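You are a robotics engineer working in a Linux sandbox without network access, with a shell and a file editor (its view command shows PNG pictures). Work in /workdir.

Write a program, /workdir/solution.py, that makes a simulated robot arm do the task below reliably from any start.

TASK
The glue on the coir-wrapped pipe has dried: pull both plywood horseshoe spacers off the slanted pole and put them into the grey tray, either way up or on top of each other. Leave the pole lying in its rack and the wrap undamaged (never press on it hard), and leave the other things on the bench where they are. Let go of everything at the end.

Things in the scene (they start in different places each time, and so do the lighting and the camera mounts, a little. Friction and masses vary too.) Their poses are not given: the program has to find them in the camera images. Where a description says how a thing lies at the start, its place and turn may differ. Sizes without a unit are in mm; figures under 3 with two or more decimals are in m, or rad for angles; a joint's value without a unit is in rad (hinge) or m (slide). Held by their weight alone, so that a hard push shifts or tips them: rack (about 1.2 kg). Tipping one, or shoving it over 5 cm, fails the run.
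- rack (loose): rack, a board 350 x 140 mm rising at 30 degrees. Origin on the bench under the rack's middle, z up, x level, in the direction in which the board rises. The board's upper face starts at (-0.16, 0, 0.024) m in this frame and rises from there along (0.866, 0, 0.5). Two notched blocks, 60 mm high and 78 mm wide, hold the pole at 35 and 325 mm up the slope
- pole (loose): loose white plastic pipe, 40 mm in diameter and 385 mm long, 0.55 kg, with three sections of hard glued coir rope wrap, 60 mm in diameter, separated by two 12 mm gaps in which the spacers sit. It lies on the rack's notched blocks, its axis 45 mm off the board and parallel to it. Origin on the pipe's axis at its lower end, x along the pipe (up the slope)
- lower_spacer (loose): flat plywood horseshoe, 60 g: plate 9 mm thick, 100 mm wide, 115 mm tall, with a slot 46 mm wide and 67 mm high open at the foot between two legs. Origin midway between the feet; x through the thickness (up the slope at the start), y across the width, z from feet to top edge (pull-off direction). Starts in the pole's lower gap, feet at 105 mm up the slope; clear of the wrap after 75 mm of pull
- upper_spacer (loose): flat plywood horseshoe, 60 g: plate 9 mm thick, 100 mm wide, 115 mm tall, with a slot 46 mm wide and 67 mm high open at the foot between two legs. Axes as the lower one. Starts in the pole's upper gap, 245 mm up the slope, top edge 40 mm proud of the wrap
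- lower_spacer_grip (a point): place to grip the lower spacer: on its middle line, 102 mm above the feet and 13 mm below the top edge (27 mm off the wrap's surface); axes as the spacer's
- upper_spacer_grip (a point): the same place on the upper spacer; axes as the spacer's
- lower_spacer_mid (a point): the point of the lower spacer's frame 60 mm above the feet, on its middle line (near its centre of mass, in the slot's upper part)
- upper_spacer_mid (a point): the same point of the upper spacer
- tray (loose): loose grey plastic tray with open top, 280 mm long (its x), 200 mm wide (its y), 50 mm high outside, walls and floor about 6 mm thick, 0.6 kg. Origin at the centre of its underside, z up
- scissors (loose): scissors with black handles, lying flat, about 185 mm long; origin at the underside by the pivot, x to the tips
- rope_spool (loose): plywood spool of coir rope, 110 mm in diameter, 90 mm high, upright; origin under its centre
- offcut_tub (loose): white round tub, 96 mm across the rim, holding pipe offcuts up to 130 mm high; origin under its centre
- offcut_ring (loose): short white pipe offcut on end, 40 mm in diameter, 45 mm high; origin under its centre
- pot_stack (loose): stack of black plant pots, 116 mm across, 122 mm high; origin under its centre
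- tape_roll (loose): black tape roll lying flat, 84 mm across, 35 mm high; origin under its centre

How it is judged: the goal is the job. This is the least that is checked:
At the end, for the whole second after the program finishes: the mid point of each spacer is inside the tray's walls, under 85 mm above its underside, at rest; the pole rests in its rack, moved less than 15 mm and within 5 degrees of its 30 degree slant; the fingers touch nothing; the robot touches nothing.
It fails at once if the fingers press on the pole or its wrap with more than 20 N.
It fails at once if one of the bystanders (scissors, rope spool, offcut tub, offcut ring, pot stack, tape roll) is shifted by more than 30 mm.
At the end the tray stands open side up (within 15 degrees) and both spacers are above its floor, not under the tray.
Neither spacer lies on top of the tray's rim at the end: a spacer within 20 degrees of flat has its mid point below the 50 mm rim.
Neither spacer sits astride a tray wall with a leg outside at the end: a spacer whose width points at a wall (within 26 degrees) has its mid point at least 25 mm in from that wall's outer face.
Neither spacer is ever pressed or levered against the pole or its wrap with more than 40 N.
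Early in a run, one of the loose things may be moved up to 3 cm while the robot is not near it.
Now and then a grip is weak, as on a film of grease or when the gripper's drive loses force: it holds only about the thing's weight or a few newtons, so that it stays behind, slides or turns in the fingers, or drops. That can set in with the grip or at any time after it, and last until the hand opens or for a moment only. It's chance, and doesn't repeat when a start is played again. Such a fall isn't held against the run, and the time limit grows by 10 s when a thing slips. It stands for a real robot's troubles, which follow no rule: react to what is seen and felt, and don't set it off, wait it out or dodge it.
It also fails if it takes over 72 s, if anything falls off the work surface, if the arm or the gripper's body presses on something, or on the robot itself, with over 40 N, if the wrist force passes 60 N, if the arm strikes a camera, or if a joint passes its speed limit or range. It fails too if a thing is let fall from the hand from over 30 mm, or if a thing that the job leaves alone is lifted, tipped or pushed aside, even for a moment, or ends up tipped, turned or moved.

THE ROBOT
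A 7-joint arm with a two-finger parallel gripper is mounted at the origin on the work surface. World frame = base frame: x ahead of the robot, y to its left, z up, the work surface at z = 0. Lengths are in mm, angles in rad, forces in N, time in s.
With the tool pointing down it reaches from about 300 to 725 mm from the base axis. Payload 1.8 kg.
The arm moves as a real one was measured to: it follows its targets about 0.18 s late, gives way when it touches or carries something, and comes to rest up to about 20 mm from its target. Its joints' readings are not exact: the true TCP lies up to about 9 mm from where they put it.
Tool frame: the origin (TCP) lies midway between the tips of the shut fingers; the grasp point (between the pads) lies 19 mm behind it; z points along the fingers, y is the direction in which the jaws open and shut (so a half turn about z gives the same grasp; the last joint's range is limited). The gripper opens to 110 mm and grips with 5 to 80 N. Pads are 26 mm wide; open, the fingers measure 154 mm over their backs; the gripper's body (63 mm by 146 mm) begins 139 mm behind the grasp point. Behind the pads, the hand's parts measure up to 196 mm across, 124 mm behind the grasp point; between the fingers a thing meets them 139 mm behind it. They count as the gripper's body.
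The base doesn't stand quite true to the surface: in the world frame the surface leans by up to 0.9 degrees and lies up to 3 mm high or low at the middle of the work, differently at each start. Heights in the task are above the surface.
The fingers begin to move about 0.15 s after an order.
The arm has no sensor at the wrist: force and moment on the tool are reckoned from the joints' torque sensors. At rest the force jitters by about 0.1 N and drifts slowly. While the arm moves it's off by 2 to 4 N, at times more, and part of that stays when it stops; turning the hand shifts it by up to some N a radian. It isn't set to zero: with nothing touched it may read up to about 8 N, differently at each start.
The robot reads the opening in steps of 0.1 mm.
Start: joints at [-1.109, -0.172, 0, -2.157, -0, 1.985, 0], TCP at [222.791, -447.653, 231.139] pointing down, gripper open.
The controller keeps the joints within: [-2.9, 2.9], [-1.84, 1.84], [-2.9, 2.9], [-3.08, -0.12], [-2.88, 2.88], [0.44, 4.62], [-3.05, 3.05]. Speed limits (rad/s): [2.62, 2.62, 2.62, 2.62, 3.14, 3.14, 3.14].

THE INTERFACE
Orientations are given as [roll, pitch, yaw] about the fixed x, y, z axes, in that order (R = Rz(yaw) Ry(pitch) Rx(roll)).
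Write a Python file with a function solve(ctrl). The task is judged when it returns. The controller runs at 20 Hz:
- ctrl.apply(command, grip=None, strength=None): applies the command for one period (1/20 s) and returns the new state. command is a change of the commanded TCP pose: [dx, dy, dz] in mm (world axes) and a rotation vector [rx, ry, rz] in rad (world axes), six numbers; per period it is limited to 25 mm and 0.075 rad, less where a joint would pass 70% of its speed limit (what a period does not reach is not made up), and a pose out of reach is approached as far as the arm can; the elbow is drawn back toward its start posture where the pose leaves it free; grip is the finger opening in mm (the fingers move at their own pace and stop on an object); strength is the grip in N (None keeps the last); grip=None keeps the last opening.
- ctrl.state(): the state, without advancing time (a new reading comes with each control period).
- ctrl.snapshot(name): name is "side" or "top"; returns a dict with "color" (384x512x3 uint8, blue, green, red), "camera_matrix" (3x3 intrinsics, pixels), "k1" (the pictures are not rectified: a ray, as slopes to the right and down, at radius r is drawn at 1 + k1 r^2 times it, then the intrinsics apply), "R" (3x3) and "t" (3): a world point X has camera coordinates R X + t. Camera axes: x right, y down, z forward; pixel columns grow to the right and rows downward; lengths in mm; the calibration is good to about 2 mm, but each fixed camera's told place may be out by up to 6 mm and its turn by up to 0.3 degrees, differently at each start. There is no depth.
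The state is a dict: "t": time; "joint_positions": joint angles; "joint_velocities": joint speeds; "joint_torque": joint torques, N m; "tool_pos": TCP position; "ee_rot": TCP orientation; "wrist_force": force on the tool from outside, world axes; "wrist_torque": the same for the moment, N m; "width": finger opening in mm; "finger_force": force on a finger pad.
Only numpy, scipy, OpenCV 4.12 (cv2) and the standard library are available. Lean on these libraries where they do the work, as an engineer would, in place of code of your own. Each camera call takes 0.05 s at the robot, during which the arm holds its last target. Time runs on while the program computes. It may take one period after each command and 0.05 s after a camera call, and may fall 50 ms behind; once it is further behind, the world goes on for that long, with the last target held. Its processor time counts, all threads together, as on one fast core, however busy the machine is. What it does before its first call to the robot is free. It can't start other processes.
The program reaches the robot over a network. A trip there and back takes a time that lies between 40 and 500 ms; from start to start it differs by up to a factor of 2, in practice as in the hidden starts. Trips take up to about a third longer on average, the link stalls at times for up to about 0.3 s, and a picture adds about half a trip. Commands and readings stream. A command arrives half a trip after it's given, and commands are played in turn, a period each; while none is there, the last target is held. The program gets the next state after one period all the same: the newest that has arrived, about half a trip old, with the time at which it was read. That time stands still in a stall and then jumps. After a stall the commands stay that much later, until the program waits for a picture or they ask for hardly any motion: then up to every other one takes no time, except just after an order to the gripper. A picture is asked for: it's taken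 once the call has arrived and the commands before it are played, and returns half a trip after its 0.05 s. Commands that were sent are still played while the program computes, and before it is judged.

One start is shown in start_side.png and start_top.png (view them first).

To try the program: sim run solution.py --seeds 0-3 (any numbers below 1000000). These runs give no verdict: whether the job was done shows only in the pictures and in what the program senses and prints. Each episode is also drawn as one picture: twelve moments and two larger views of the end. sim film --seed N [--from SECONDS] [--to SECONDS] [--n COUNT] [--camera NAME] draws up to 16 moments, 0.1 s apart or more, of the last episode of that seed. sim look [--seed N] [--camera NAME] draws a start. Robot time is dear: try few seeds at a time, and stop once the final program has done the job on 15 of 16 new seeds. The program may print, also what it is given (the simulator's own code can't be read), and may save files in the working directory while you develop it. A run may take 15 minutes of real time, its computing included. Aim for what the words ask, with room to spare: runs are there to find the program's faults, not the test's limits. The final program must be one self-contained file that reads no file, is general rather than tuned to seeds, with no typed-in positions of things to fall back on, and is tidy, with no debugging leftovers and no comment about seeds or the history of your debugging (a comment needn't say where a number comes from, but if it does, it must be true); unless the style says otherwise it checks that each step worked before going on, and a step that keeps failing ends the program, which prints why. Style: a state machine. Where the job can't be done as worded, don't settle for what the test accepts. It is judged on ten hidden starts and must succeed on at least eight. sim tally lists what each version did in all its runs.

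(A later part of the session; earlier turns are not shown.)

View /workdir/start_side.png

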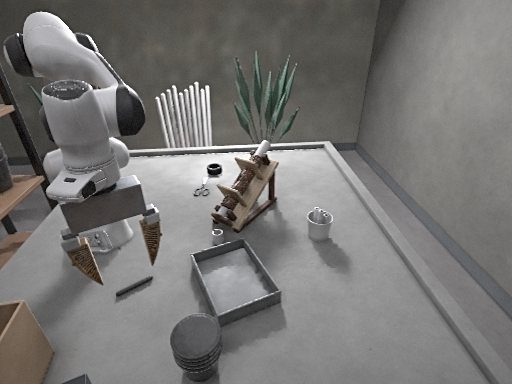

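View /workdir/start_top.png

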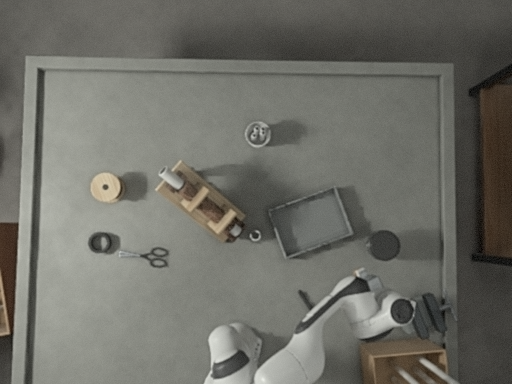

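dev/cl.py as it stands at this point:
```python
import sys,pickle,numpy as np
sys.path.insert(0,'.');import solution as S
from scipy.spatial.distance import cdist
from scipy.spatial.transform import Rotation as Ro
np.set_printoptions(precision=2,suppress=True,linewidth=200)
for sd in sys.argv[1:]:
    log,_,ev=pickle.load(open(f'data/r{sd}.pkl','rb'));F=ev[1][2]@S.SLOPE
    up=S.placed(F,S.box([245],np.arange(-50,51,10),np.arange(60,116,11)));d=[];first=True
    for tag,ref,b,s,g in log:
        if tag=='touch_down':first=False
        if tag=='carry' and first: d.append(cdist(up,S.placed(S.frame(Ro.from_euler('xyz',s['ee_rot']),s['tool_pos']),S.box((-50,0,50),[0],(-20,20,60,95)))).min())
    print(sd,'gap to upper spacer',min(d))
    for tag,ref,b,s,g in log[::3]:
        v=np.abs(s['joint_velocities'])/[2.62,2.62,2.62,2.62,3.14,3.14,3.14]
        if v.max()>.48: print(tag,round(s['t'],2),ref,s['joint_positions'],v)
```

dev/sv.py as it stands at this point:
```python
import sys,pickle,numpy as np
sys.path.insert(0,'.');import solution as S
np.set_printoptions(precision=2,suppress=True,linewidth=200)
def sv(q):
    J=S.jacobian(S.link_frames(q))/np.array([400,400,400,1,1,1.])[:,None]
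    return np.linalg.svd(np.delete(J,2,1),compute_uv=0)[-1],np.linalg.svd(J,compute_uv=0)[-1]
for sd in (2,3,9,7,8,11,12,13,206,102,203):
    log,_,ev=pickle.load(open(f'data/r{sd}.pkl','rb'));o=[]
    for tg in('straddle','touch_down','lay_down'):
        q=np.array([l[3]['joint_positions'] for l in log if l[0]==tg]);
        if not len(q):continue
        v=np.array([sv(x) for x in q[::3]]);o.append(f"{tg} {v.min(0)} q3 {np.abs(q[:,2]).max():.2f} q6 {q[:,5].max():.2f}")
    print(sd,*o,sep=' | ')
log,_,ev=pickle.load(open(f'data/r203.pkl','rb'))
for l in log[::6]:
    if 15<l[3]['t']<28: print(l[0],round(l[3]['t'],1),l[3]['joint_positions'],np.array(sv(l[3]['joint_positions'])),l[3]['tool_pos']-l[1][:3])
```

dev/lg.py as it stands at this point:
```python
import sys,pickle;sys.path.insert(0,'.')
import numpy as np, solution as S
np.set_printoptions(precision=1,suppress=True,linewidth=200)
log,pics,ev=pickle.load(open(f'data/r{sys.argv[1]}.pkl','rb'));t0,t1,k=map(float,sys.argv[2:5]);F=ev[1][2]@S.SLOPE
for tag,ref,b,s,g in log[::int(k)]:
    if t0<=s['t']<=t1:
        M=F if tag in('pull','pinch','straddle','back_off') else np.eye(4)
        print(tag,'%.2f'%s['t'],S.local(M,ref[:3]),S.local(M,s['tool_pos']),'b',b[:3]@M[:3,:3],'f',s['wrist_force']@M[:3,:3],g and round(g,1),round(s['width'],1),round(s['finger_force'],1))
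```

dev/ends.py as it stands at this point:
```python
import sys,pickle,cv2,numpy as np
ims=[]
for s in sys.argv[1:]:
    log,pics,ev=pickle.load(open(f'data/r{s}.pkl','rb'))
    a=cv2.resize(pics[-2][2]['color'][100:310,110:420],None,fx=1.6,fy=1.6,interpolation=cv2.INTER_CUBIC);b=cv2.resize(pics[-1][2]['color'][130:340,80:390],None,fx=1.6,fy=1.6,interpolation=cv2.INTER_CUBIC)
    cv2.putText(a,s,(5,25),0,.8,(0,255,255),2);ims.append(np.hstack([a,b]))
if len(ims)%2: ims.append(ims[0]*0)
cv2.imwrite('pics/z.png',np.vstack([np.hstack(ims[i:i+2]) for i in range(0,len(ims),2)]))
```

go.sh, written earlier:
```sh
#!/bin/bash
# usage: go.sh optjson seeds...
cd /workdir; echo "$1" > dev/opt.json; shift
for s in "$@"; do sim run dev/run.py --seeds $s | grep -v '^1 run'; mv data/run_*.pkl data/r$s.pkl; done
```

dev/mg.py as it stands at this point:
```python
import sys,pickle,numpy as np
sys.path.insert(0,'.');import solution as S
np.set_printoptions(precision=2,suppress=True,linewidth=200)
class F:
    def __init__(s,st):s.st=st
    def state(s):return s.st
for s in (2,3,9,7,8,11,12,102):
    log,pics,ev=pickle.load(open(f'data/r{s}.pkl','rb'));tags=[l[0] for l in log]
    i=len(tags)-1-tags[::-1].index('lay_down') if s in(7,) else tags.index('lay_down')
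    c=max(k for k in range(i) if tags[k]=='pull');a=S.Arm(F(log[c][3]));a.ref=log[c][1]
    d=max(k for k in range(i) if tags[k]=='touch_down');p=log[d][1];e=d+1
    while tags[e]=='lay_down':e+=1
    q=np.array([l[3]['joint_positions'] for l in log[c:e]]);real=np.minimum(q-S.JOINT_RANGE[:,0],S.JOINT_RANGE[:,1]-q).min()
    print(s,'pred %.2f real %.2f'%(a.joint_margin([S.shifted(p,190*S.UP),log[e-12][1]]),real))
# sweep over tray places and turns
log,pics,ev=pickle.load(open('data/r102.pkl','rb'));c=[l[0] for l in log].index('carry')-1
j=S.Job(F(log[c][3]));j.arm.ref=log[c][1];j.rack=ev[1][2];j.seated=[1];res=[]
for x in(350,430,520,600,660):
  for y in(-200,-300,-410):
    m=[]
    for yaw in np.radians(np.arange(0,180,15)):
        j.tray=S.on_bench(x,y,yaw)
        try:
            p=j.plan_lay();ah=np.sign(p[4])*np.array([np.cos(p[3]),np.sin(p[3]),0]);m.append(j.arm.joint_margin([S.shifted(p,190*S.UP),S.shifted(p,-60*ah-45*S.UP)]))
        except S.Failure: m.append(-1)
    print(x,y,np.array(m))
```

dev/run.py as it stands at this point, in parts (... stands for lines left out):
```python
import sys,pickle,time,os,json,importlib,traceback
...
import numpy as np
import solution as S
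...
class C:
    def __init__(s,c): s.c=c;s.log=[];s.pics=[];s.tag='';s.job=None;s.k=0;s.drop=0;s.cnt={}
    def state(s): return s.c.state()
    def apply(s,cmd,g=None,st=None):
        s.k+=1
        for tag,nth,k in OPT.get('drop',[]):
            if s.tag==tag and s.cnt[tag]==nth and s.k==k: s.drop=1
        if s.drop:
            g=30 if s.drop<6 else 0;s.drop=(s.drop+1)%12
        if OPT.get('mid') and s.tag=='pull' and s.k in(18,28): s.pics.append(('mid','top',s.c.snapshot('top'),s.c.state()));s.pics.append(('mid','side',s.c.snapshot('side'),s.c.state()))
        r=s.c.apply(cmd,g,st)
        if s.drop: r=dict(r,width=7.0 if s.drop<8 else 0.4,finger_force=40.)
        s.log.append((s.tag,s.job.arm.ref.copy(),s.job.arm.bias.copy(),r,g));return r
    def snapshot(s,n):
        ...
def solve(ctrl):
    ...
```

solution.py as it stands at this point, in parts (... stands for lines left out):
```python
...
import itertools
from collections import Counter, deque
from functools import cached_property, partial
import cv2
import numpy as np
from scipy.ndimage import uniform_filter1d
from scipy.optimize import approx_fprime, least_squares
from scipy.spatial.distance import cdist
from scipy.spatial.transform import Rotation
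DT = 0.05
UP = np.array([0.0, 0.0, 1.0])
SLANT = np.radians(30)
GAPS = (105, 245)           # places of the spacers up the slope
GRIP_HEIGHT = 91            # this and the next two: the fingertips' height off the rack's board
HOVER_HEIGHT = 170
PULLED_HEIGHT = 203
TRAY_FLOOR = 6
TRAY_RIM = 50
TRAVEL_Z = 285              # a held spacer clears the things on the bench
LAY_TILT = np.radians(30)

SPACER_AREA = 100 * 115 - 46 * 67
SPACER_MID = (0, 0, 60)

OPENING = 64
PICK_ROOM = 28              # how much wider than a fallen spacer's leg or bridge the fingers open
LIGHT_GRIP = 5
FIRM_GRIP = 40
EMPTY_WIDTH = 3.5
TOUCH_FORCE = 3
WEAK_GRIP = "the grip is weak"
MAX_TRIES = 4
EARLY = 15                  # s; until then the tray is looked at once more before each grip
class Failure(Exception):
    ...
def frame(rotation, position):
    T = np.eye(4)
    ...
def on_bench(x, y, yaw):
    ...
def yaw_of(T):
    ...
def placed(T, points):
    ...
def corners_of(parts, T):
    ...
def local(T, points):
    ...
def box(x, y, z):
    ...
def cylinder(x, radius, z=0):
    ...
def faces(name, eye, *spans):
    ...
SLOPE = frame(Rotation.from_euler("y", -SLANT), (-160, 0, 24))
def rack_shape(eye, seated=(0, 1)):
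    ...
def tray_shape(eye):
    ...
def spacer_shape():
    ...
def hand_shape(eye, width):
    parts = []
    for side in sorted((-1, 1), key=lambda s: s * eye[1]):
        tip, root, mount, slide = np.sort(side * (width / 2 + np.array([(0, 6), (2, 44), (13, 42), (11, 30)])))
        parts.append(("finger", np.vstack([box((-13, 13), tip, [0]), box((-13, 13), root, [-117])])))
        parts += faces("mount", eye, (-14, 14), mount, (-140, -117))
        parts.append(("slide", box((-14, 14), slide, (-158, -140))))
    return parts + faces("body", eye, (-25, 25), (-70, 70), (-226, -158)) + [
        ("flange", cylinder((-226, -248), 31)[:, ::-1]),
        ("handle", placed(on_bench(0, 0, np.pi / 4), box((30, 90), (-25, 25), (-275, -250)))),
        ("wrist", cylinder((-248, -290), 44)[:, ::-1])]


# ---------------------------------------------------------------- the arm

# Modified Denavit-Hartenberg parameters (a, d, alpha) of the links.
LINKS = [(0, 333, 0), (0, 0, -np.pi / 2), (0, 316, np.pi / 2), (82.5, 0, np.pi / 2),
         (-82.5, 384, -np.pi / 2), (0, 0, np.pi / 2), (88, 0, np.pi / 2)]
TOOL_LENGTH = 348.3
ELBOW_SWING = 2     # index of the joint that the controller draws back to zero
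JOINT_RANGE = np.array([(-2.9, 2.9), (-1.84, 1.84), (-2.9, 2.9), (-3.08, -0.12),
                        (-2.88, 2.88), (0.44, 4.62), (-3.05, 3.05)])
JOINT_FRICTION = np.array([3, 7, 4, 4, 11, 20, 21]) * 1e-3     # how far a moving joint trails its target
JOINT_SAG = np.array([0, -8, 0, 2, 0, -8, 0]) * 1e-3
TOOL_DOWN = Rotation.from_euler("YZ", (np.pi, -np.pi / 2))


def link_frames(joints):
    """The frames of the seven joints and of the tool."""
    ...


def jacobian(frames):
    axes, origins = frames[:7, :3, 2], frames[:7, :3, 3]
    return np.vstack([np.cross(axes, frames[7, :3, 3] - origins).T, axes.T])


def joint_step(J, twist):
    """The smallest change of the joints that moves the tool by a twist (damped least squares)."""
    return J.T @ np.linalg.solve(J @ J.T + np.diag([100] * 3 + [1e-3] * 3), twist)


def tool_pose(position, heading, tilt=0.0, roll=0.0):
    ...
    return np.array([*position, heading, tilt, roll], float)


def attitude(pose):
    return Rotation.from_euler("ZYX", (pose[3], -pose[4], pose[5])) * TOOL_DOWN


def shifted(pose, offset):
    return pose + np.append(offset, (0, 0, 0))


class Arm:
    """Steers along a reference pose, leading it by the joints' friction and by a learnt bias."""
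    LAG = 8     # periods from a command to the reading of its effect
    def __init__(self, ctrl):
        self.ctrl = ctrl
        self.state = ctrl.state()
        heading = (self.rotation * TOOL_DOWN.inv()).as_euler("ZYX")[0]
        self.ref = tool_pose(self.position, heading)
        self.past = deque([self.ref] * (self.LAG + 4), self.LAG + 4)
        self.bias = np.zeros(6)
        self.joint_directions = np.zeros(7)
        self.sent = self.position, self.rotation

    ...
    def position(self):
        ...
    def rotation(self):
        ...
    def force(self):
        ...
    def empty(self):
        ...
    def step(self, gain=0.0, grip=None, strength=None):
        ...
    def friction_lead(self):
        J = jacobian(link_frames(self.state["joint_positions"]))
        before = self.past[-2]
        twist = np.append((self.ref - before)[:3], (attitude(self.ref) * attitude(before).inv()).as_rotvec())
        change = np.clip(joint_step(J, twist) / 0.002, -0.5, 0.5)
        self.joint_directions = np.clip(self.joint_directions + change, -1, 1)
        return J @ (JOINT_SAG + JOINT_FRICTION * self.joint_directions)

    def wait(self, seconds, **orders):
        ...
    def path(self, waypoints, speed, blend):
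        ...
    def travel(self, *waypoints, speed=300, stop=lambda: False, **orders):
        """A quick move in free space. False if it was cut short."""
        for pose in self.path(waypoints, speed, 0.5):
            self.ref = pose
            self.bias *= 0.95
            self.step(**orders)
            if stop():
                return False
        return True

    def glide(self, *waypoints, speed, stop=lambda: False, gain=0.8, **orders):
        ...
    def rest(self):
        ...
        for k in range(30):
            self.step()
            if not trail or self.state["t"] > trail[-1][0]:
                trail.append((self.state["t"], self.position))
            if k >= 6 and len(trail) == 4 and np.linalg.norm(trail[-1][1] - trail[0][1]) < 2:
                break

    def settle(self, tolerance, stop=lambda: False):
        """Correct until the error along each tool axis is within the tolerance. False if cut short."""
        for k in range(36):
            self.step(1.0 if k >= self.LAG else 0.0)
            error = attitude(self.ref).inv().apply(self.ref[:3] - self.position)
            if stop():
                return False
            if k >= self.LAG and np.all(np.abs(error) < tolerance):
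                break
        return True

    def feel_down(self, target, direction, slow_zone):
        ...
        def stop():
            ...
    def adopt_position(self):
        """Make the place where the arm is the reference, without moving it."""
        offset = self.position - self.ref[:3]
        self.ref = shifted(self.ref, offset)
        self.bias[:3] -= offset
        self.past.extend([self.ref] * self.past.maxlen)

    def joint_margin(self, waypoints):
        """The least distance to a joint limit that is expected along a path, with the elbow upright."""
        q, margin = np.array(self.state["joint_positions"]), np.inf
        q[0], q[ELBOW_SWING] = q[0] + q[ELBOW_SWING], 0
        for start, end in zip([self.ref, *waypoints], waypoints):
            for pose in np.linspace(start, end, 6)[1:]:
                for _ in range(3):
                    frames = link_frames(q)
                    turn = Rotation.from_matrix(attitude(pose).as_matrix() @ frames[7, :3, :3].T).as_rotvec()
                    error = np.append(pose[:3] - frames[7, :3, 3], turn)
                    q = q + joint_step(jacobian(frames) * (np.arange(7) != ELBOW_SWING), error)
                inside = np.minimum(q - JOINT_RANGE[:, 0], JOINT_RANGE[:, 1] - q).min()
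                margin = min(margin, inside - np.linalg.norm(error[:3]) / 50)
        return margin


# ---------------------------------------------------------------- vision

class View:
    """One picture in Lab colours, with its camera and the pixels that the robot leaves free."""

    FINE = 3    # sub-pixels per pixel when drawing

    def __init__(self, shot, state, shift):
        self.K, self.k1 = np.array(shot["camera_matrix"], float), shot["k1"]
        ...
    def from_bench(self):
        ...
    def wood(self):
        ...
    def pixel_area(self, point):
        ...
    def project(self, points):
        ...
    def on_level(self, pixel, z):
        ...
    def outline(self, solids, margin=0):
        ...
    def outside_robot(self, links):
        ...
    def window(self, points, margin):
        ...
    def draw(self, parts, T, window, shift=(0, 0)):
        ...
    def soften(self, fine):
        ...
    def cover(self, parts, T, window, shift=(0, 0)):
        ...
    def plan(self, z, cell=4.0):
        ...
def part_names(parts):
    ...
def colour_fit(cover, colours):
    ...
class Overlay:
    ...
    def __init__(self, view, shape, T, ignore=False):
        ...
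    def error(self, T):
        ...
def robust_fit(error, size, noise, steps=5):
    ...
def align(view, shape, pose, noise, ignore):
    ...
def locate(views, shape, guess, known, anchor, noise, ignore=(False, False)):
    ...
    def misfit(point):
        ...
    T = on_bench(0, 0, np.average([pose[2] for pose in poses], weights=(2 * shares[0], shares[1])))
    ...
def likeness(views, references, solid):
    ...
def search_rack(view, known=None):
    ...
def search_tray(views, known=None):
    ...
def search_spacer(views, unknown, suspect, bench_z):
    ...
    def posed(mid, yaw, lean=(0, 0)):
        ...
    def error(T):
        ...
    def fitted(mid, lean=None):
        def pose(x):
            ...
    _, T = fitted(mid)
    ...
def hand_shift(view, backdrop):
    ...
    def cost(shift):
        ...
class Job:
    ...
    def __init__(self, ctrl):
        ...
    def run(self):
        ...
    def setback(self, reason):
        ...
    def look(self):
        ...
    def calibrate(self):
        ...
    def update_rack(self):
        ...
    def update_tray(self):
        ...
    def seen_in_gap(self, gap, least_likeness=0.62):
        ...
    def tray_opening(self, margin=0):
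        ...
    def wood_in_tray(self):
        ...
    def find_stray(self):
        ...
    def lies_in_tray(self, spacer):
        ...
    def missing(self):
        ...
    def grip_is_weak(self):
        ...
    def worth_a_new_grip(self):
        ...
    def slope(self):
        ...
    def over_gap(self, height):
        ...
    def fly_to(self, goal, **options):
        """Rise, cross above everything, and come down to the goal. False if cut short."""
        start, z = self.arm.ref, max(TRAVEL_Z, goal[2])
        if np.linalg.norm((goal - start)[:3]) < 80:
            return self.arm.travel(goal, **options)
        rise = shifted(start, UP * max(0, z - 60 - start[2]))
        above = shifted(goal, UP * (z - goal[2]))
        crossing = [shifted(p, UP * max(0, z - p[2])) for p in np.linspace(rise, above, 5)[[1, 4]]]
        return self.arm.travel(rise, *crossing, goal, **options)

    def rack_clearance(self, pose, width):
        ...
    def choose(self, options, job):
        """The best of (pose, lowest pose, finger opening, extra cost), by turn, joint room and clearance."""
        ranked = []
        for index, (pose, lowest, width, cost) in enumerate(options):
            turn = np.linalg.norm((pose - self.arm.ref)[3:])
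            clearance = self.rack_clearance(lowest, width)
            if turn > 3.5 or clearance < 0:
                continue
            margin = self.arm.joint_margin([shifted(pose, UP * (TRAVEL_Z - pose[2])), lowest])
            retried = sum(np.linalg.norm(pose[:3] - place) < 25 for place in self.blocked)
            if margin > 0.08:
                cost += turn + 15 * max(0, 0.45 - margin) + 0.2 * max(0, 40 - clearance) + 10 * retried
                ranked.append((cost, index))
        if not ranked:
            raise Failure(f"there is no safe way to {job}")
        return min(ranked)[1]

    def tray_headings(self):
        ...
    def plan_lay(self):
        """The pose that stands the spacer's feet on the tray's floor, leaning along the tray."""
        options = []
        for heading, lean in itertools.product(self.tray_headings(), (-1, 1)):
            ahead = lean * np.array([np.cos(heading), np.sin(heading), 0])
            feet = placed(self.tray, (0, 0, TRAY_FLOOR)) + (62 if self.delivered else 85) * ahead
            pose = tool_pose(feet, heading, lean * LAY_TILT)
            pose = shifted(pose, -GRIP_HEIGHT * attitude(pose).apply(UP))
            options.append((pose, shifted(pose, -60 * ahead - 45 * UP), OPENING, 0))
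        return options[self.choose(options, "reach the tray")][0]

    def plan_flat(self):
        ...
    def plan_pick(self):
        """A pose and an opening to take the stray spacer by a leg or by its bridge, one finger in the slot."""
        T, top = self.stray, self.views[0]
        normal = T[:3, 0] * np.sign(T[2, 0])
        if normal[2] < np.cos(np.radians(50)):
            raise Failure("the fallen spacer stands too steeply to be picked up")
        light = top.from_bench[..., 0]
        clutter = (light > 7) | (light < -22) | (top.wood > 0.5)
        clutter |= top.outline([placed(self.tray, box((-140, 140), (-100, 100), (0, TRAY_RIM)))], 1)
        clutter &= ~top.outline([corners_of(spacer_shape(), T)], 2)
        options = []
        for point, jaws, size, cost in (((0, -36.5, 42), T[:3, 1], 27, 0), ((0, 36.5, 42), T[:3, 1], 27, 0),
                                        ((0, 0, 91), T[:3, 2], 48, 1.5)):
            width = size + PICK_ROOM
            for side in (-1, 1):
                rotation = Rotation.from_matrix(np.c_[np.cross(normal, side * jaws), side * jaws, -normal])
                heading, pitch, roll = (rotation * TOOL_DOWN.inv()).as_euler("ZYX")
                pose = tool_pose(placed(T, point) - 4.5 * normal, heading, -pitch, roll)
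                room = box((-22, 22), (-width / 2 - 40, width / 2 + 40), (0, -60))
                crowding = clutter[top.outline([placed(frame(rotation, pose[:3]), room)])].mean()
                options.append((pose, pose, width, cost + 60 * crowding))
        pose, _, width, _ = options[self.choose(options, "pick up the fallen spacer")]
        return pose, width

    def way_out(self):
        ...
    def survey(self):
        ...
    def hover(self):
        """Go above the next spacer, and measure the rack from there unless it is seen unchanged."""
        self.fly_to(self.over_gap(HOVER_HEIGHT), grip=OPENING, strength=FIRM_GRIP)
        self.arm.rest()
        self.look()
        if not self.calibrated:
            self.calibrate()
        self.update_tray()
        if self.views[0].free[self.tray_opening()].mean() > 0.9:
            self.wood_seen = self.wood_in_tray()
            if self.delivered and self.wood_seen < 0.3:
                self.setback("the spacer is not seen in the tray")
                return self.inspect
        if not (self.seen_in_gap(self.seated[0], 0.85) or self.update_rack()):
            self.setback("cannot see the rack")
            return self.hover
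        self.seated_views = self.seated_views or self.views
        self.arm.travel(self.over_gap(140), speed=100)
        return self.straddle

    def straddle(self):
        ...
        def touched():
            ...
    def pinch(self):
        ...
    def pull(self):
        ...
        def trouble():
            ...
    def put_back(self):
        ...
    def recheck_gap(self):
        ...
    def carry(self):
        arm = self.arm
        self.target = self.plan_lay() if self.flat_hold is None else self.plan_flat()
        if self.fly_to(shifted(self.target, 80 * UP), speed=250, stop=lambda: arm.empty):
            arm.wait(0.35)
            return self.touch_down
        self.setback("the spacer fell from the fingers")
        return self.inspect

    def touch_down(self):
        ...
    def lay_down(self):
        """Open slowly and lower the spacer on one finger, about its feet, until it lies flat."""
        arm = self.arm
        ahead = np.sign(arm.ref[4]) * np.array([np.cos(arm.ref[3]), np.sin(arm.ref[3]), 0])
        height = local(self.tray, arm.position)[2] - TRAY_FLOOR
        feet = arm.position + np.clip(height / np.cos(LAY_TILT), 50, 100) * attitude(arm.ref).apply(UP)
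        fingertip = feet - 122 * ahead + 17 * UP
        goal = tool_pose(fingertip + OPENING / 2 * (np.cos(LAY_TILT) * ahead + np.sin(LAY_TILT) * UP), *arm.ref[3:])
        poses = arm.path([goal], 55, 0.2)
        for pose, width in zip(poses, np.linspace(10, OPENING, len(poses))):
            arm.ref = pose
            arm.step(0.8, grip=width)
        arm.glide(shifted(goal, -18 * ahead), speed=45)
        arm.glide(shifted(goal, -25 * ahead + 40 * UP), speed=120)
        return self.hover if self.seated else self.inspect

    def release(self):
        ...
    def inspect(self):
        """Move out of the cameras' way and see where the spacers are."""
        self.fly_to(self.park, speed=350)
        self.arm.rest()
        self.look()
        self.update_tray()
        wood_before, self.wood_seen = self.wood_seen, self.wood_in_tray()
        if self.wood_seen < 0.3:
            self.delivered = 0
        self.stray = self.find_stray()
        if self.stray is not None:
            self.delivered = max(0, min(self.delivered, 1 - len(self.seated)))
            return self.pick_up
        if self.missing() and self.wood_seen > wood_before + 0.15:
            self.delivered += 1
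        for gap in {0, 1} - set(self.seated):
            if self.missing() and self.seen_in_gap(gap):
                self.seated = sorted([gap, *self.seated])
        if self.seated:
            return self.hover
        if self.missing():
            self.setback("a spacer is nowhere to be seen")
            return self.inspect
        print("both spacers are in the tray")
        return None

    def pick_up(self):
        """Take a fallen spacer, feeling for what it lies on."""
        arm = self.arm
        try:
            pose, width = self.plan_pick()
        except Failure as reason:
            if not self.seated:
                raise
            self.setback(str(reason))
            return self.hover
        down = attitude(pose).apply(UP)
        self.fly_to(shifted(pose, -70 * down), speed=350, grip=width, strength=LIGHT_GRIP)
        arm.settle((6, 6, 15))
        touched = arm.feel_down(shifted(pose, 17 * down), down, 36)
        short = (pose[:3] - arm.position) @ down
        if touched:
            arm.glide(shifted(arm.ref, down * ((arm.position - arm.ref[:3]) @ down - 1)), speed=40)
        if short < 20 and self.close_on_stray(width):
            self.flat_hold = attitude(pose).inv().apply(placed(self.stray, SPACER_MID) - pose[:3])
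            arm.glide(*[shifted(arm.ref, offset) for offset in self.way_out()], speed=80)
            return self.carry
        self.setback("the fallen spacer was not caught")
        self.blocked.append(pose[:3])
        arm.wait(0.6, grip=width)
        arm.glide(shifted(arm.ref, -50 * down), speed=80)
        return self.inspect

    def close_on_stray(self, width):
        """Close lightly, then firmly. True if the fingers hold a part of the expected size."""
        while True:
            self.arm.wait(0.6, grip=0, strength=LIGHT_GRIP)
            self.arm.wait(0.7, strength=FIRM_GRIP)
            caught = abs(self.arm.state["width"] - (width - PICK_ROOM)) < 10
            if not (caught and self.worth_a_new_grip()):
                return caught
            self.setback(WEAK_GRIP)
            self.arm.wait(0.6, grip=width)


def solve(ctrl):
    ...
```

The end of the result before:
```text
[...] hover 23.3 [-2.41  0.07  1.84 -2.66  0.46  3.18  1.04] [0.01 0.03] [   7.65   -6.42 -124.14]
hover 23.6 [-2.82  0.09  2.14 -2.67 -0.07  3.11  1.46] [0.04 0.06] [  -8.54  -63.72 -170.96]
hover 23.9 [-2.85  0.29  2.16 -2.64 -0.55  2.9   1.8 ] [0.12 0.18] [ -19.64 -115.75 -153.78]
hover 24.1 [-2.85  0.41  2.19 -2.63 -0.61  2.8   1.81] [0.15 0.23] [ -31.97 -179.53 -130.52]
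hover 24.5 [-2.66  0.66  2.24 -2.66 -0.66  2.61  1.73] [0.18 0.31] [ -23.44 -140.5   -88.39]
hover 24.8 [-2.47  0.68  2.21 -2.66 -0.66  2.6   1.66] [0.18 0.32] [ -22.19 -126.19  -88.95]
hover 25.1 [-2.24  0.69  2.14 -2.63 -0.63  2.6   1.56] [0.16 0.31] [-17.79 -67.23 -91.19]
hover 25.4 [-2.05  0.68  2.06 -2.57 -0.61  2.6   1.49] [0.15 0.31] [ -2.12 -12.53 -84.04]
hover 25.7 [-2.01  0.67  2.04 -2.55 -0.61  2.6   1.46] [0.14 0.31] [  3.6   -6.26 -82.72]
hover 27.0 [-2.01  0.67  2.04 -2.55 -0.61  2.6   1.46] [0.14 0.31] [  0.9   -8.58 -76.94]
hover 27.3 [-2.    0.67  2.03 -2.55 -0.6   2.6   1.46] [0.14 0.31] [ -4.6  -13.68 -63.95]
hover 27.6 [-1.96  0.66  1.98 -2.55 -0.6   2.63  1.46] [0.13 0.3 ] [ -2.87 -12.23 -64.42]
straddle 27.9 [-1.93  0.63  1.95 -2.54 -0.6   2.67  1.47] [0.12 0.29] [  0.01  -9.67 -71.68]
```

```bash
cd /workdir; cat > dev/sw.py <<'E'
import sys,pickle,numpy as np
sys.path.insert(0,'.');import solution as S
from scipy.spatial.transform import Rotation
np.set_printoptions(precision=2,suppress=True,linewidth=200)
q0=np.array([-1.109,-.172,0,-2.157,0,1.985,0]);p0=S.tool_pose((222.8,-447.6,231),.462)
def go(q,ps):
    sv=9;mg=9
    for a,b in zip(ps,ps[1:]):
        for pose in np.linspace(a,b,6)[1:]:
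            for _ in range(4):
                f=S.link_frames(q);e=np.append(pose[:3]-f[7,:3,3],Rotation.from_matrix(S.attitude(pose).as_matrix()@f[7,:3,:3].T).as_rotvec())
                J=S.jacobian(f)*(np.arange(7)!=2);q=q+S.joint_step(J,e)
            sv=min(sv,np.linalg.svd(J/np.array([400,400,400,1,1,1.])[:,None],compute_uv=0)[-1]);mg=min(mg,np.minimum(q-S.JOINT_RANGE[:,0],S.JOINT_RANGE[:,1]-q).min()-np.linalg.norm(e[:3])/50)
    return q,sv,mg
for x in(520,600,690):
  for y in(0,150,300):
    o=[]
    for yaw in np.radians((15,25,35,50,65)):
        F=S.on_bench(x,y,yaw)@S.SLOPE
        o.append([go(q0,[p0]+[S.tool_pose(S.placed(F,(g,0,h)),yaw,S.SLANT) for h in(200,91)])[1] for g in S.GAPS])
    print('rack',x,y,*np.array(o).T)
for r in(420,500,570,640,700,760):
  for tl in(30,20,14):
    o=[]
    for rel in np.radians((0,20,40,60,90,120,150,180)):
        az=-.55;ahead=np.array([np.cos(az+rel),np.sin(az+rel),0]);best=-1
        for hd,lean in((az+rel,1),(az+rel-np.pi,-1),(az+rel+np.pi,-1)):
            if not -1.6<hd<3:continue
            c=np.array([r*np.cos(az),r*np.sin(az),6]);p=S.tool_pose(c+85*ahead,hd,lean*np.radians(tl));p=S.shifted(p,-91*S.attitude(p).apply(S.UP))
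            l=p.copy();l[:3]=c-35*ahead+30*S.UP
            _,sv,mg=go(q0,[p0,S.shifted(p,195*S.UP),p,l]);best=max(best,sv if mg>.15 else 0)
        o.append(best)
    print('tray',r,tl,np.array(o))
E
python3 dev/sw.py
```

```text
rack 520 0 [0.19 0.23 0.29 0.38 0.38] [0.23 0.26 0.3  0.38 0.37]
rack 520 150 [0.16 0.17 0.2  0.28 0.38] [0.21 0.21 0.24 0.3  0.37]
rack 520 300 [0.17 0.14 0.14 0.19 0.29] [0.23 0.21 0.21 0.25 0.31]
rack 600 0 [0.17 0.22 0.29 0.37 0.35] [0.23 0.27 0.31 0.35 0.33]
rack 600 150 [0.13 0.15 0.2  0.29 0.36] [0.21 0.22 0.25 0.32 0.35]
rack 600 300 [0.15 0.12 0.14 0.22 0.31] [0.24 0.22 0.23 0.27 0.32]
rack 690 0 [0.17 0.23 0.29 0.34 0.3 ] [0.25 0.28 0.31 0.31 0.27]
rack 690 150 [0.13 0.16 0.21 0.3  0.33] [0.24 0.25 0.28 0.31 0.29]
rack 690 300 [0.15 0.14 0.16 0.25 0.32] [0.26 0.26 0.27 0.29 0.29]
tray 420 30 [0.   0.   0.   0.29 0.38 0.36 0.33 0.32]
tray 420 20 [0.   0.   0.18 0.27 0.38 0.38 0.36 0.35]
tray 420 14 [0.   0.   0.21 0.27 0.36 0.38 0.37 0.37]
tray 500 30 [0.   0.1  0.19 0.3  0.36 0.32 0.27 0.24]
tray 500 20 [0.07 0.11 0.19 0.28 0.36 0.34 0.31 0.3 ]
tray 500 14 [0.16 0.18 0.23 0.29 0.35 0.35 0.33 0.32]
tray 570 30 [0.01 0.11 0.21 0.31 0.32 0.26 0.17 0.11]
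tray 570 20 [0.09 0.14 0.22 0.3  0.31 0.29 0.25 0.23]
tray 570 14 [0.18 0.2  0.26 0.32 0.31 0.3  0.28 0.27]
tray 640 30 [0.01 0.12 0.22 0.31 0.26 0.16 0.   0.  ]
tray 640 20 [0.13 0.17 0.24 0.29 0.26 0.21 0.13 0.07]
tray 640 14 [0.22 0.24 0.27 0.26 0.25 0.24 0.2  0.18]
tray 700 30 [0.   0.13 0.23 0.27 0.18 0.   0.   0.  ]
tray 700 20 [0.17 0.2  0.25 0.23 0.18 0.08 0.   0.  ]
tray 700 14 [0.21 0.21 0.2  0.19 0.17 0.14 0.   0.  ]
tray 760 30 [0.05 0.15 0.25 0.21 0.04 0.   0.   0.  ]
tray 760 20 [0.2  0.2  0.17 0.13 0.   0.   0.   0.  ]
tray 760 14 [0.09 0.09 0.07 0.03 0.   0.   0.   0.  ]
```

```bash
cd /workdir; python3 - <<'E'
s=open('solution.py').read()
def rep(a,b):
    global s
    assert s.count(a)==1,(a,s.count(a))
    s=s.replace(a,b)
def between(a,b,new):
    global s
    i=s.index(a);j=s.index(b,i);s=s[:i]+new+s[j:]
rep("LAY_TILT = np.radians(30)\n","LAY_TILTS = np.radians((30, 22, 15))    # of the hand while it lays a spacer down, best first\n")
rep("JOINT_FRICTION =","JOINT_SPEED = np.array([2.62] * 4 + [3.14] * 3)\nJOINT_FRICTION =")
rep('''def joint_step(''','''def upright_jacobian(frames):
    """The Jacobian of the arm while its elbow does not swing."""
    return jacobian(frames) * (np.arange(7) != ELBOW_SWING)


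def joint_step(''')
rep('''def shifted(''','''def pose_of(position, rotation):
    heading, pitch, roll = (rotation * TOOL_DOWN.inv()).as_euler("ZYX")
    return tool_pose(position, heading, -pitch, roll)


def twist_between(start, end):
    return np.append((end - start)[:3], (attitude(end) * attitude(start).inv()).as_rotvec())


def shifted(''')
rep('''        heading = (self.rotation * TOOL_DOWN.inv()).as_euler("ZYX")[0]
        self.ref = tool_pose(self.position, heading)
''','''        self.ref = pose_of(self.position, self.rotation)
''')
rep('''                heading, pitch, roll = (rotation * TOOL_DOWN.inv()).as_euler("ZYX")
                pose = tool_pose(placed(T, point) - 4.5 * normal, heading, -pitch, roll)
''','''                pose = pose_of(placed(T, point) - 4.5 * normal, rotation)
''')
rep('''        before = self.past[-2]
        twist = np.append((self.ref - before)[:3], (attitude(self.ref) * attitude(before).inv()).as_rotvec())
        change = np.clip(joint_step(J, twist) / 0.002, -0.5, 0.5)
''','''        change = np.clip(joint_step(J, twist_between(self.past[-2], self.ref)) / 0.002, -0.5, 0.5)
''')
between('        """A quick move in free space.','    def glide','''        """A quick move in free space, slowed where a joint would run fast. False if it was cut short."""
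        poses, progress = self.path(waypoints, speed, 0.5), 0.0
        while progress < len(poses) - 1:
            J, k = upright_jacobian(link_frames(self.state["joint_positions"])), int(progress)
            share = np.max(np.abs(joint_step(J, twist_between(poses[k], poses[k + 1]))) / DT / JOINT_SPEED)
            progress += 0.42 / max(share, 0.42)
            self.ref = np.array([np.interp(progress, range(len(poses)), column) for column in poses.T])
            self.bias *= 0.95
            self.step(**orders)
            if stop():
                return False
        return True

''')
rep('''    def settle(self''','''    def arrive(self):
        """Come to rest at the reference, making up any motion that the controller has left out."""
        for _ in range(MAX_TRIES):
            self.rest()
            goal, actual = self.ref, pose_of(self.position, self.rotation)
            error = twist_between(actual, goal)
            if np.linalg.norm(error[:3]) < 22 and np.linalg.norm(error[3:]) < 0.07:
                return
            if np.linalg.norm(self.force) > 20:
                raise Failure("the arm is held up by something")
            actual[3] += 2 * np.pi * round((goal[3] - actual[3]) / (2 * np.pi))
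            self.sent = self.sent[0] - error[:3], Rotation.from_rotvec(-error[3:]) * self.sent[1]
            self.ref = actual
            self.travel(goal, speed=100)
        raise Failure("the arm does not reach its goal")

    def settle(self''')
between("    def joint_margin","\n\n# ---------------------------------------------------------------- vision",'''    def room_along(self, waypoints):
        """The least distances to a joint limit and to a singularity that are expected along a path."""
        q, margins, mobilities = np.array(self.state["joint_positions"]), [], []
        q[0], q[ELBOW_SWING] = q[0] + q[ELBOW_SWING], 0
        for start, end in zip([self.ref, *waypoints], waypoints):
            for pose in np.linspace(start, end, 6)[1:]:
                for _ in range(3):
                    frames = link_frames(q)
                    turn = Rotation.from_matrix(attitude(pose).as_matrix() @ frames[7, :3, :3].T).as_rotvec()
                    J, error = upright_jacobian(frames), np.append(pose[:3] - frames[7, :3, 3], turn)
                    q = q + joint_step(J, error)
                inside = np.minimum(q - JOINT_RANGE[:, 0], JOINT_RANGE[:, 1] - q).min()
                margins.append(inside - np.linalg.norm(error[:3]) / 50)
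                mobilities.append(np.linalg.svd(J / np.c_[[400, 400, 400, 1, 1, 1]], compute_uv=False)[-1])
        return min(margins), min(mobilities)
''')
between("            margin = self.arm.joint_margin","        if not ranked",'''            margin, mobility = self.arm.room_along([shifted(pose, UP * (TRAVEL_Z - pose[2])), lowest])
            if margin > 0.08 and mobility > 0.09:
                cost += turn + 15 * max(0, 0.45 - margin) + 60 * max(0, 0.2 - mobility) + 0.2 * max(0, 40 - clearance)
                cost += 10 * sum(np.linalg.norm(pose[:3] - place) < 25 for place in self.blocked)
                ranked.append((cost, index))
''')
rep('''        for heading, lean in itertools.product(self.tray_headings(), (-1, 1)):''','''        for heading, lean, tilt in itertools.product(self.tray_headings(), (-1, 1), LAY_TILTS):''')
rep("lean * LAY_TILT)","lean * tilt)")
rep('''            options.append((pose, shifted(pose, -60 * ahead - 45 * UP), OPENING, 0))''','''            lowest = tool_pose(feet - 110 * ahead + 30 * UP, heading, lean * tilt)
            options.append((pose, lowest, OPENING, 8 * (LAY_TILTS[0] - tilt)))''')
rep('''        height = local(self.tray, arm.position)[2] - TRAY_FLOOR
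''','''        tilt, height = abs(arm.ref[4]), local(self.tray, arm.position)[2] - TRAY_FLOOR
''')
s=s.replace("(LAY_TILT)","(tilt)")
rep('''strength=FIRM_GRIP)
        self.arm.rest()''','''strength=FIRM_GRIP)
        self.arm.arrive()''')
rep("            arm.wait(0.35)\n","            arm.arrive()\n")
rep('''speed=350)
        self.arm.rest()''','''speed=350)
        self.arm.arrive()''')
rep("        arm.settle((6, 6, 15))","        arm.arrive()\n        arm.settle((6, 6, 15))")
rep('''        start, z = self.arm.ref, max(TRAVEL_Z, goal[2])
        if np.linalg.norm((goal - start)[:3]) < 80:
            return self.arm.travel(goal, **options)
''','''        start, z = self.arm.ref, max(TRAVEL_Z, goal[2])
        if np.linalg.norm((goal - start)[:3]) < 80:
            return self.arm.travel(goal, **options)
        pole_end = placed(self.slope, (380, 0, 65))
        if np.linalg.norm(np.linspace(start[:2], goal[:2], 20) - pole_end[:2], axis=1).min() < 150:
            z = max(z, pole_end[2] + 45)
''')
rep('''        for k in range(36):
            self.step(1.0 if k >= self.LAG else 0.0)
''','''        for k in range(36):
            arrived = np.array_equal(self.past[-self.LAG], self.ref)
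            self.step(1.0 if arrived else 0.0)
''')
rep("if k >= self.LAG and np.all","if arrived and np.all")
rep("        for k in range(36):\n            arrived","        for _ in range(36):\n            arrived")
open('solution.py','w').write(s)
E
python3 - <<'E'
import re
s=open('/workdir/dev/mg.py').read()
s=s[:s.index('for s in (2,3')]+s[s.index('# sweep'):]
s=s.replace("m.append(j.arm.joint_margin([S.shifted(p,190*S.UP),S.shifted(p,-60*ah-45*S.UP)]))","l=S.shifted(p,-60*ah-50*S.UP);m.append('%+d/%.2f'%(round(np.degrees(p[4])),j.arm.room_along([S.shifted(p,190*S.UP),l])[1]))").replace("np.array(m)","*m")
s+="\nimport time;t=time.time();j.tray=S.on_bench(500,-300,1);j.plan_lay();print(time.time()-t)"
open('/workdir/dev/mg.py','w').write(s)
E
OMP_NUM_THREADS=1 python3 dev/mg.py; awk 'length>120{print FILENAME":"NR}' solution.py
```

```text
350 -200 -30/0.33 -30/0.33 -30/0.34 -30/0.34 -30/0.35 -30/0.35 +30/0.31 -30/0.32 -30/0.32 -30/0.32 -30/0.32 -30/0.33
350 -300 -30/0.33 -30/0.33 -30/0.34 -30/0.35 -30/0.35 -30/0.31 -30/0.23 -30/0.32 -30/0.31 -30/0.30 -30/0.30 -30/0.31
350 -410 -30/0.28 -30/0.30 -30/0.33 -30/0.35 -30/0.34 -30/0.28 -30/0.20 -30/0.23 -30/0.21 -30/0.21 -30/0.22 -30/0.25
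430 -200 -30/0.30 -30/0.32 -30/0.34 -30/0.35 -30/0.36 -30/0.36 -30/0.31 -30/0.33 -30/0.31 -30/0.29 -30/0.29 -30/0.29
430 -300 -30/0.26 -30/0.29 -30/0.32 -30/0.34 -30/0.35 -30/0.34 -30/0.27 -30/0.20 -30/0.25 -30/0.23 -30/0.23 -30/0.24
430 -410 -30/0.19 -30/0.23 -30/0.27 -30/0.30 -30/0.32 -30/0.31 -30/0.24 -15/0.25 -22/0.22 -22/0.21 -22/0.22 -22/0.23
520 -200 -30/0.20 -30/0.23 -30/0.26 +30/0.29 -30/0.32 -30/0.34 -30/0.33 -30/0.27 -30/0.20 -30/0.20 -22/0.26 -22/0.26
520 -300 -22/0.22 +30/0.23 -30/0.23 +30/0.30 -30/0.30 -30/0.32 -30/0.30 -30/0.23 -22/0.22 -22/0.21 -15/0.26 -15/0.26
520 -410 +30/0.21 +30/0.28 +30/0.29 -30/0.22 -30/0.26 -30/0.29 -30/0.28 -30/0.20 -15/0.26 -15/0.26 +15/0.26 +15/0.26
600 -200 +15/0.25 +22/0.21 +30/0.26 +30/0.29 +30/0.29 +30/0.26 +30/0.22 -30/0.29 -30/0.22 -15/0.23 +15/0.24 +15/0.24
600 -300 +22/0.20 +30/0.23 +30/0.29 +30/0.28 +30/0.24 -30/0.26 -30/0.29 -30/0.26 -30/0.19 -15/0.26 +15/0.26 +15/0.26
600 -410 +30/0.21 +30/0.27 +30/0.24 +30/0.19 -30/0.16 -30/0.22 -30/0.26 -30/0.24 -22/0.23 +15/0.19 +15/0.19 +22/0.21
660 -200 +15/0.24 +30/0.19 +30/0.26 +30/0.28 +30/0.25 +30/0.20 -30/0.26 -30/0.28 -30/0.24 +22/0.21 +15/0.24 +15/0.24
660 -300 +22/0.22 +30/0.23 +30/0.26 +30/0.23 +30/0.17 -30/0.19 -30/0.24 -30/0.27 -30/0.21 +22/0.21 +15/0.20 +15/0.20
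660 -410 +30/0.21 +30/0.23 +30/0.18 +30/0.10 -1 -30/0.12 -30/0.19 -30/0.24 -30/0.20 -22/0.20 +22/0.21 +22/0.20
0.07288336753845215
```

```bash
cd /workdir; python3 - <<'E'
s=open('solution.py').read()
a=s.index("        for _ in range(MAX_TRIES):\n            self.rest()");b=s.index("            if np.linalg.norm(self.force) > 20")
s=s[:a]+'''        for _ in range(MAX_TRIES):
            self.rest()
            for _ in range(20):
                goal, actual = self.ref, pose_of(self.position, self.rotation)
                error = twist_between(actual, goal)
                if np.linalg.norm(error[:3]) < 22 and np.linalg.norm(error[3:]) < 0.07:
                    return
                self.step()
'''+s[b:]
open('solution.py','w').write(s)
s=open('dev/run.py').read()
s=s.replace("        r=s.c.apply(cmd,g,st)\n","        if OPT.get('lose') and s.tag=='hover' and s.cnt['hover']==2 and 25<s.k<29: cmd=cmd*0\n        r=s.c.apply(cmd,g,st)\n")
open('dev/run.py','w').write(s)
E
dev/go.sh '{"v":1}' 203; dev/go.sh '{"v":0,"lose":1}' 12;  dev/go.sh '{"v":0,"drop":[["carry",1,6]]}' 102; python3 dev/cl.py 203 12 102;python3 dev/sv.py | grep -E '^(203|12|102) '; python3 dev/lg.py 203 19 23 3; python3 dev/ends.py 203 12 102
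```

View /workdir/pics/z.png

```text
seed 203: ran (49.82 s, 2.47 s of it while the program computed)
  peaks (forces smoothed over 0.04 s; joint_speed as a share of its limit): {'wrist_N': 7.57, 'joint_speed': 0.4}
  printed:
    both spacers are in the tray
    survey 1.1 rack[566.9 122.5  -4. ] 34.0 tray[ 461.5 -344.5    0.6] sh[0. 0. 0. 0.]
    hover 6.3 rack[572.3 109.9  -1.6] 34.3 tray[ 484.2 -358.8    7.3] sh[-3.5  2.5 -0.5 -1. ]
    straddle 9.3 at[103.   -0.3  94.9] f[-0.8 -1.  -0.2][0.4 0.8 1.1] w63.9 ff0
    pinch 11.2 at[105.6  -0.3  94.7] f[-2.4 -0.6 -1. ][-0.6  0.3  0.6] w7.0 ff40
    pull 13.7 at[105.2  -0.3 182.6] f[ 0.  -1.3 -4.7][4.1 0.5 0.9] w7.0 ff40
    carry 16.7
    touch_down 19.9 at[61.6 -0.1 88.3] ang[-0.5 -0.3] q[-0.6  0.3 -0.  -1.8 -0.   1.9  1.5]
    lay_down 23.0
    hover 28.2 rack[572.3 109.9  -1.6] 34.3 tray[ 486.1 -358.1    6.4] sh[-3.5  2.5 -0.5 -1. ]
    straddle 30.3 at[243.8   0.3  92.1] f[-1.1 -1.8 -1.1][1.2 0.2 1.1] w63.9 ff0
    pinch 32.3 at[245.4   0.8  92.2] f[-0.4 -0.  -1. ][ 0.7  0.7 -0. ] w7.0 ff40
    pull 34.8 at[244.3   0.2 189.7] f[-3.6 -2.  -1.7][1.  0.4 0.1] w7.0 ff40
    carry 37.9
    touch_down 40.8 at[38.5 -1.4 96.9] ang[-0.5 -0.3] q[-0.6  0.4 -0.1 -1.7  0.   1.9  1.4]
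    lay_down 43.9
    inspect 48.5 seated[] del2 wood1.81 stray None
seed 203 drawn, picture: /workdir/pics/film_45_203.png
seed 12: ran (52.03 s, 2.04 s of it while the program computed)
  peaks (forces smoothed over 0.04 s; joint_speed as a share of its limit): {'wrist_N': 5.92, 'joint_speed': 0.41}
  printed:
    both spacers are in the tray
    survey 1.1 | hover 6.6 | straddle 9.8 | pinch 11.7 | pull 14.2 | carry 18.2 | touch_down 20.6 | lay_down 23.8 | hover 31.0 | straddle 33.1 | pinch 35.1 | pull 37.6 | carry 41.6 | touch_down 43.3 | lay_down 46.7 | inspect 50.7
seed 12 drawn, picture: /workdir/pics/film_46_12.png
seed 102: ran (65.21 s, 2.11 s of it while the program computed)
  peaks (forces smoothed over 0.04 s; joint_speed as a share of its limit): {'wrist_N': 11.38, 'joint_speed': 0.38}
  printed:
    15.5 s: the spacer fell from the fingers
    both spacers are in the tray
    survey 1.2 | hover 6.6 | straddle 10.4 | pinch 12.4 | pull 14.8 | carry 15.5 | inspect 19.1 | pick_up 28.4 | carry 32.3 | touch_down 35.4 | release 37.5 | hover 42.6 | straddle 44.8 | pinch 46.8 | pull 49.3 | carry 53.0 | touch_down 56.0 | lay_down 58.9 | inspect 63.8
seed 102 drawn, picture: /workdir/pics/film_47_102.png
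203 gap to upper spacer 139.40540877835613
12 gap to upper spacer 140.7411139728981
102 gap to upper spacer 138.93652352358833
12 | straddle [0.15 0.2 ] q3 0.34 q6 2.90 | touch_down [0.26 0.26] q3 0.27 q6 2.42 | lay_down [0.27 0.28] q3 0.14 q6 2.69
102 | straddle [0.16 0.19] q3 0.28 q6 2.87 | touch_down [0.25 0.25] q3 0.30 q6 2.40 | lay_down [0.19 0.19] q3 0.06 q6 1.75
203 | straddle [0.22 0.26] q3 0.14 q6 2.69 | touch_down [0.27 0.27] q3 0.18 q6 1.90 | lay_down [0.21 0.21] q3 0.07 q6 1.95
touch_down 19.14 [ 432.3 -328.6   98.8] [ 432.2 -327.5  108.8] b [ 3.3  5.4 -0.3] f [-3.7  6.6  1.3] None 7.0 40.0
touch_down 19.29 [ 432.3 -328.6   95.5] [ 432.2 -327.6  105.3] b [ 3.3  5.3 -0.3] f [-3.7  6.1  1.5] None 7.0 40.0
touch_down 19.44 [ 432.3 -328.6   92.2] [ 432.3 -327.7  102.1] b [ 3.3  5.2 -0.3] f [-3.1  6.   1.5] None 7.0 40.0
touch_down 19.59 [ 432.3 -328.6   88.9] [ 432.4 -327.8   98.9] b [ 3.3  5.1 -0.3] f [-2.5  5.8  1.6] None 7.0 40.0
touch_down 19.73 [ 432.3 -328.6   86.7] [ 432.3 -328.3   97.3] b [ 3.3  5.  -0.3] f [-3.3  5.5  4.7] None 7.0 40.0
touch_down 19.89 [ 432.3 -328.6   86.7] [ 432.2 -328.4   97.2] b [ 3.3  5.  -0.3] f [-3.3  5.5  5.9] None 7.0 40.0
lay_down 20.02 [ 432.7 -328.8   86.4] [ 432.1 -328.6   97. ] b [ 3.3  5.  -0.3] f [-3.6  5.1  7.4] 11.5 7.0 40.0
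lay_down 20.19 [ 436.2 -330.9   83.6] [ 432.1 -328.8   96.9] b [ 2.9  5.3 -0.7] f [-3.5  5.2  8. ] 16.2 7.0 40.0
lay_down 20.33 [ 442.2 -334.2   79. ] [ 434.8 -330.2   94.6] b [ 2.4  5.6 -1.5] f [-3.2  6.2  3.1] 20.8 12.0 0.1
lay_down 20.48 [ 448.1 -337.6   74.4] [ 437.8 -330.4   88.5] b [ 1.9  5.8 -2.2] f [-2.8  6.4  2.7] 25.4 16.5 0.1
lay_down 20.63 [ 454.1 -341.    69.7] [ 440.9 -330.2   80.9] b [ 1.7  5.7 -2.5] f [-3.1  5.8  2.4] 30.1 21.3 0.1
lay_down 20.79 [ 460.  -344.4   65.1] [ 445.6 -331.7   75.2] b [ 1.5  5.3 -2.4] f [-3.   6.1  2.1] 34.7 26.1 0.1
lay_down 20.93 [ 465.9 -347.8   60.5] [ 451.2 -334.3   70.5] b [ 1.4  4.8 -2.2] f [-3.1  6.1  2.5] 39.3 30.6 0.1
lay_down 21.09 [ 471.9 -351.2   55.9] [ 457.2 -337.6   64.5] b [ 1.3  4.3 -1.9] f [-2.5  6.5  2.9] 43.9 35.4 0.1
lay_down 21.24 [ 477.8 -354.6   51.3] [ 462.4 -340.8   58.4] b [ 1.3  3.7 -1.5] f [-2.5  6.2  2.1] 48.6 40.0 0.1
lay_down 21.38 [ 483.8 -357.9   46.6] [ 465.9 -342.9   53. ] b [ 1.4  3.  -0.8] f [-3.2  5.9  2.2] 53.2 44.5 0.2
lay_down 21.54 [ 489.4 -361.2   42.3] [ 471.4 -346.3   48.1] b [ 1.6  2.3 -0.1] f [-3.   6.1  2.3] 57.8 49.3 0.1
lay_down 21.69 [ 492.  -362.7   40.2] [ 477.9 -350.1   44.5] b [1.8 1.6 0.7] f [-3.4  5.4  2.5] 62.5 53.9 0.1
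lay_down 21.75 [ 492.5 -362.9   40.1] [ 480.3 -351.6   43.2] b [2.  1.  1.3] f [-3.5  5.4  2.9] None 55.8 0.0
lay_down 21.99 [ 496.  -364.9   40.1] [ 486.9 -356.    39.5] b [2.  0.5 1.8] f [-2.8  5.6  2.9] None 63.1 0.0
lay_down 22.13 [ 501.9 -368.3   40.1] [ 488.3 -356.9   39.3] b [1.9 0.2 2.1] f [-2.9  6.1  2.6] None 63.9 0.0
lay_down 22.29 [ 506.6 -371.    40.1] [ 490.3 -358.3   41. ] b [ 1.7 -0.2  2.1] f [-3.1  6.6  2.5] None 63.9 0.0
lay_down 22.44 [ 507.7 -371.7   40.1] [ 494.3 -361.1   42.8] b [ 1.5 -0.4  2. ] f [-2.5  6.6  2.4] None 63.9 0.0
lay_down 22.59 [ 508.3 -372.    43.7] [ 499.3 -364.4   43.2] b [ 1.4 -0.7  1.5] f [-2.6  6.1  1.9] None 63.9 0.0
lay_down 22.73 [ 510.4 -373.2   57.9] [ 502.4 -366.6   41.9] b [ 2.  -1.3  0.9] f [-2.7  6.   2.2] None 63.9 0.0
lay_down 22.89 [ 512.9 -374.6   73.9] [ 504.5 -368.1   43.1] b [ 2.6 -1.9  0.7] f [-3.6  6.8  0.7] None 63.9 0.0
```

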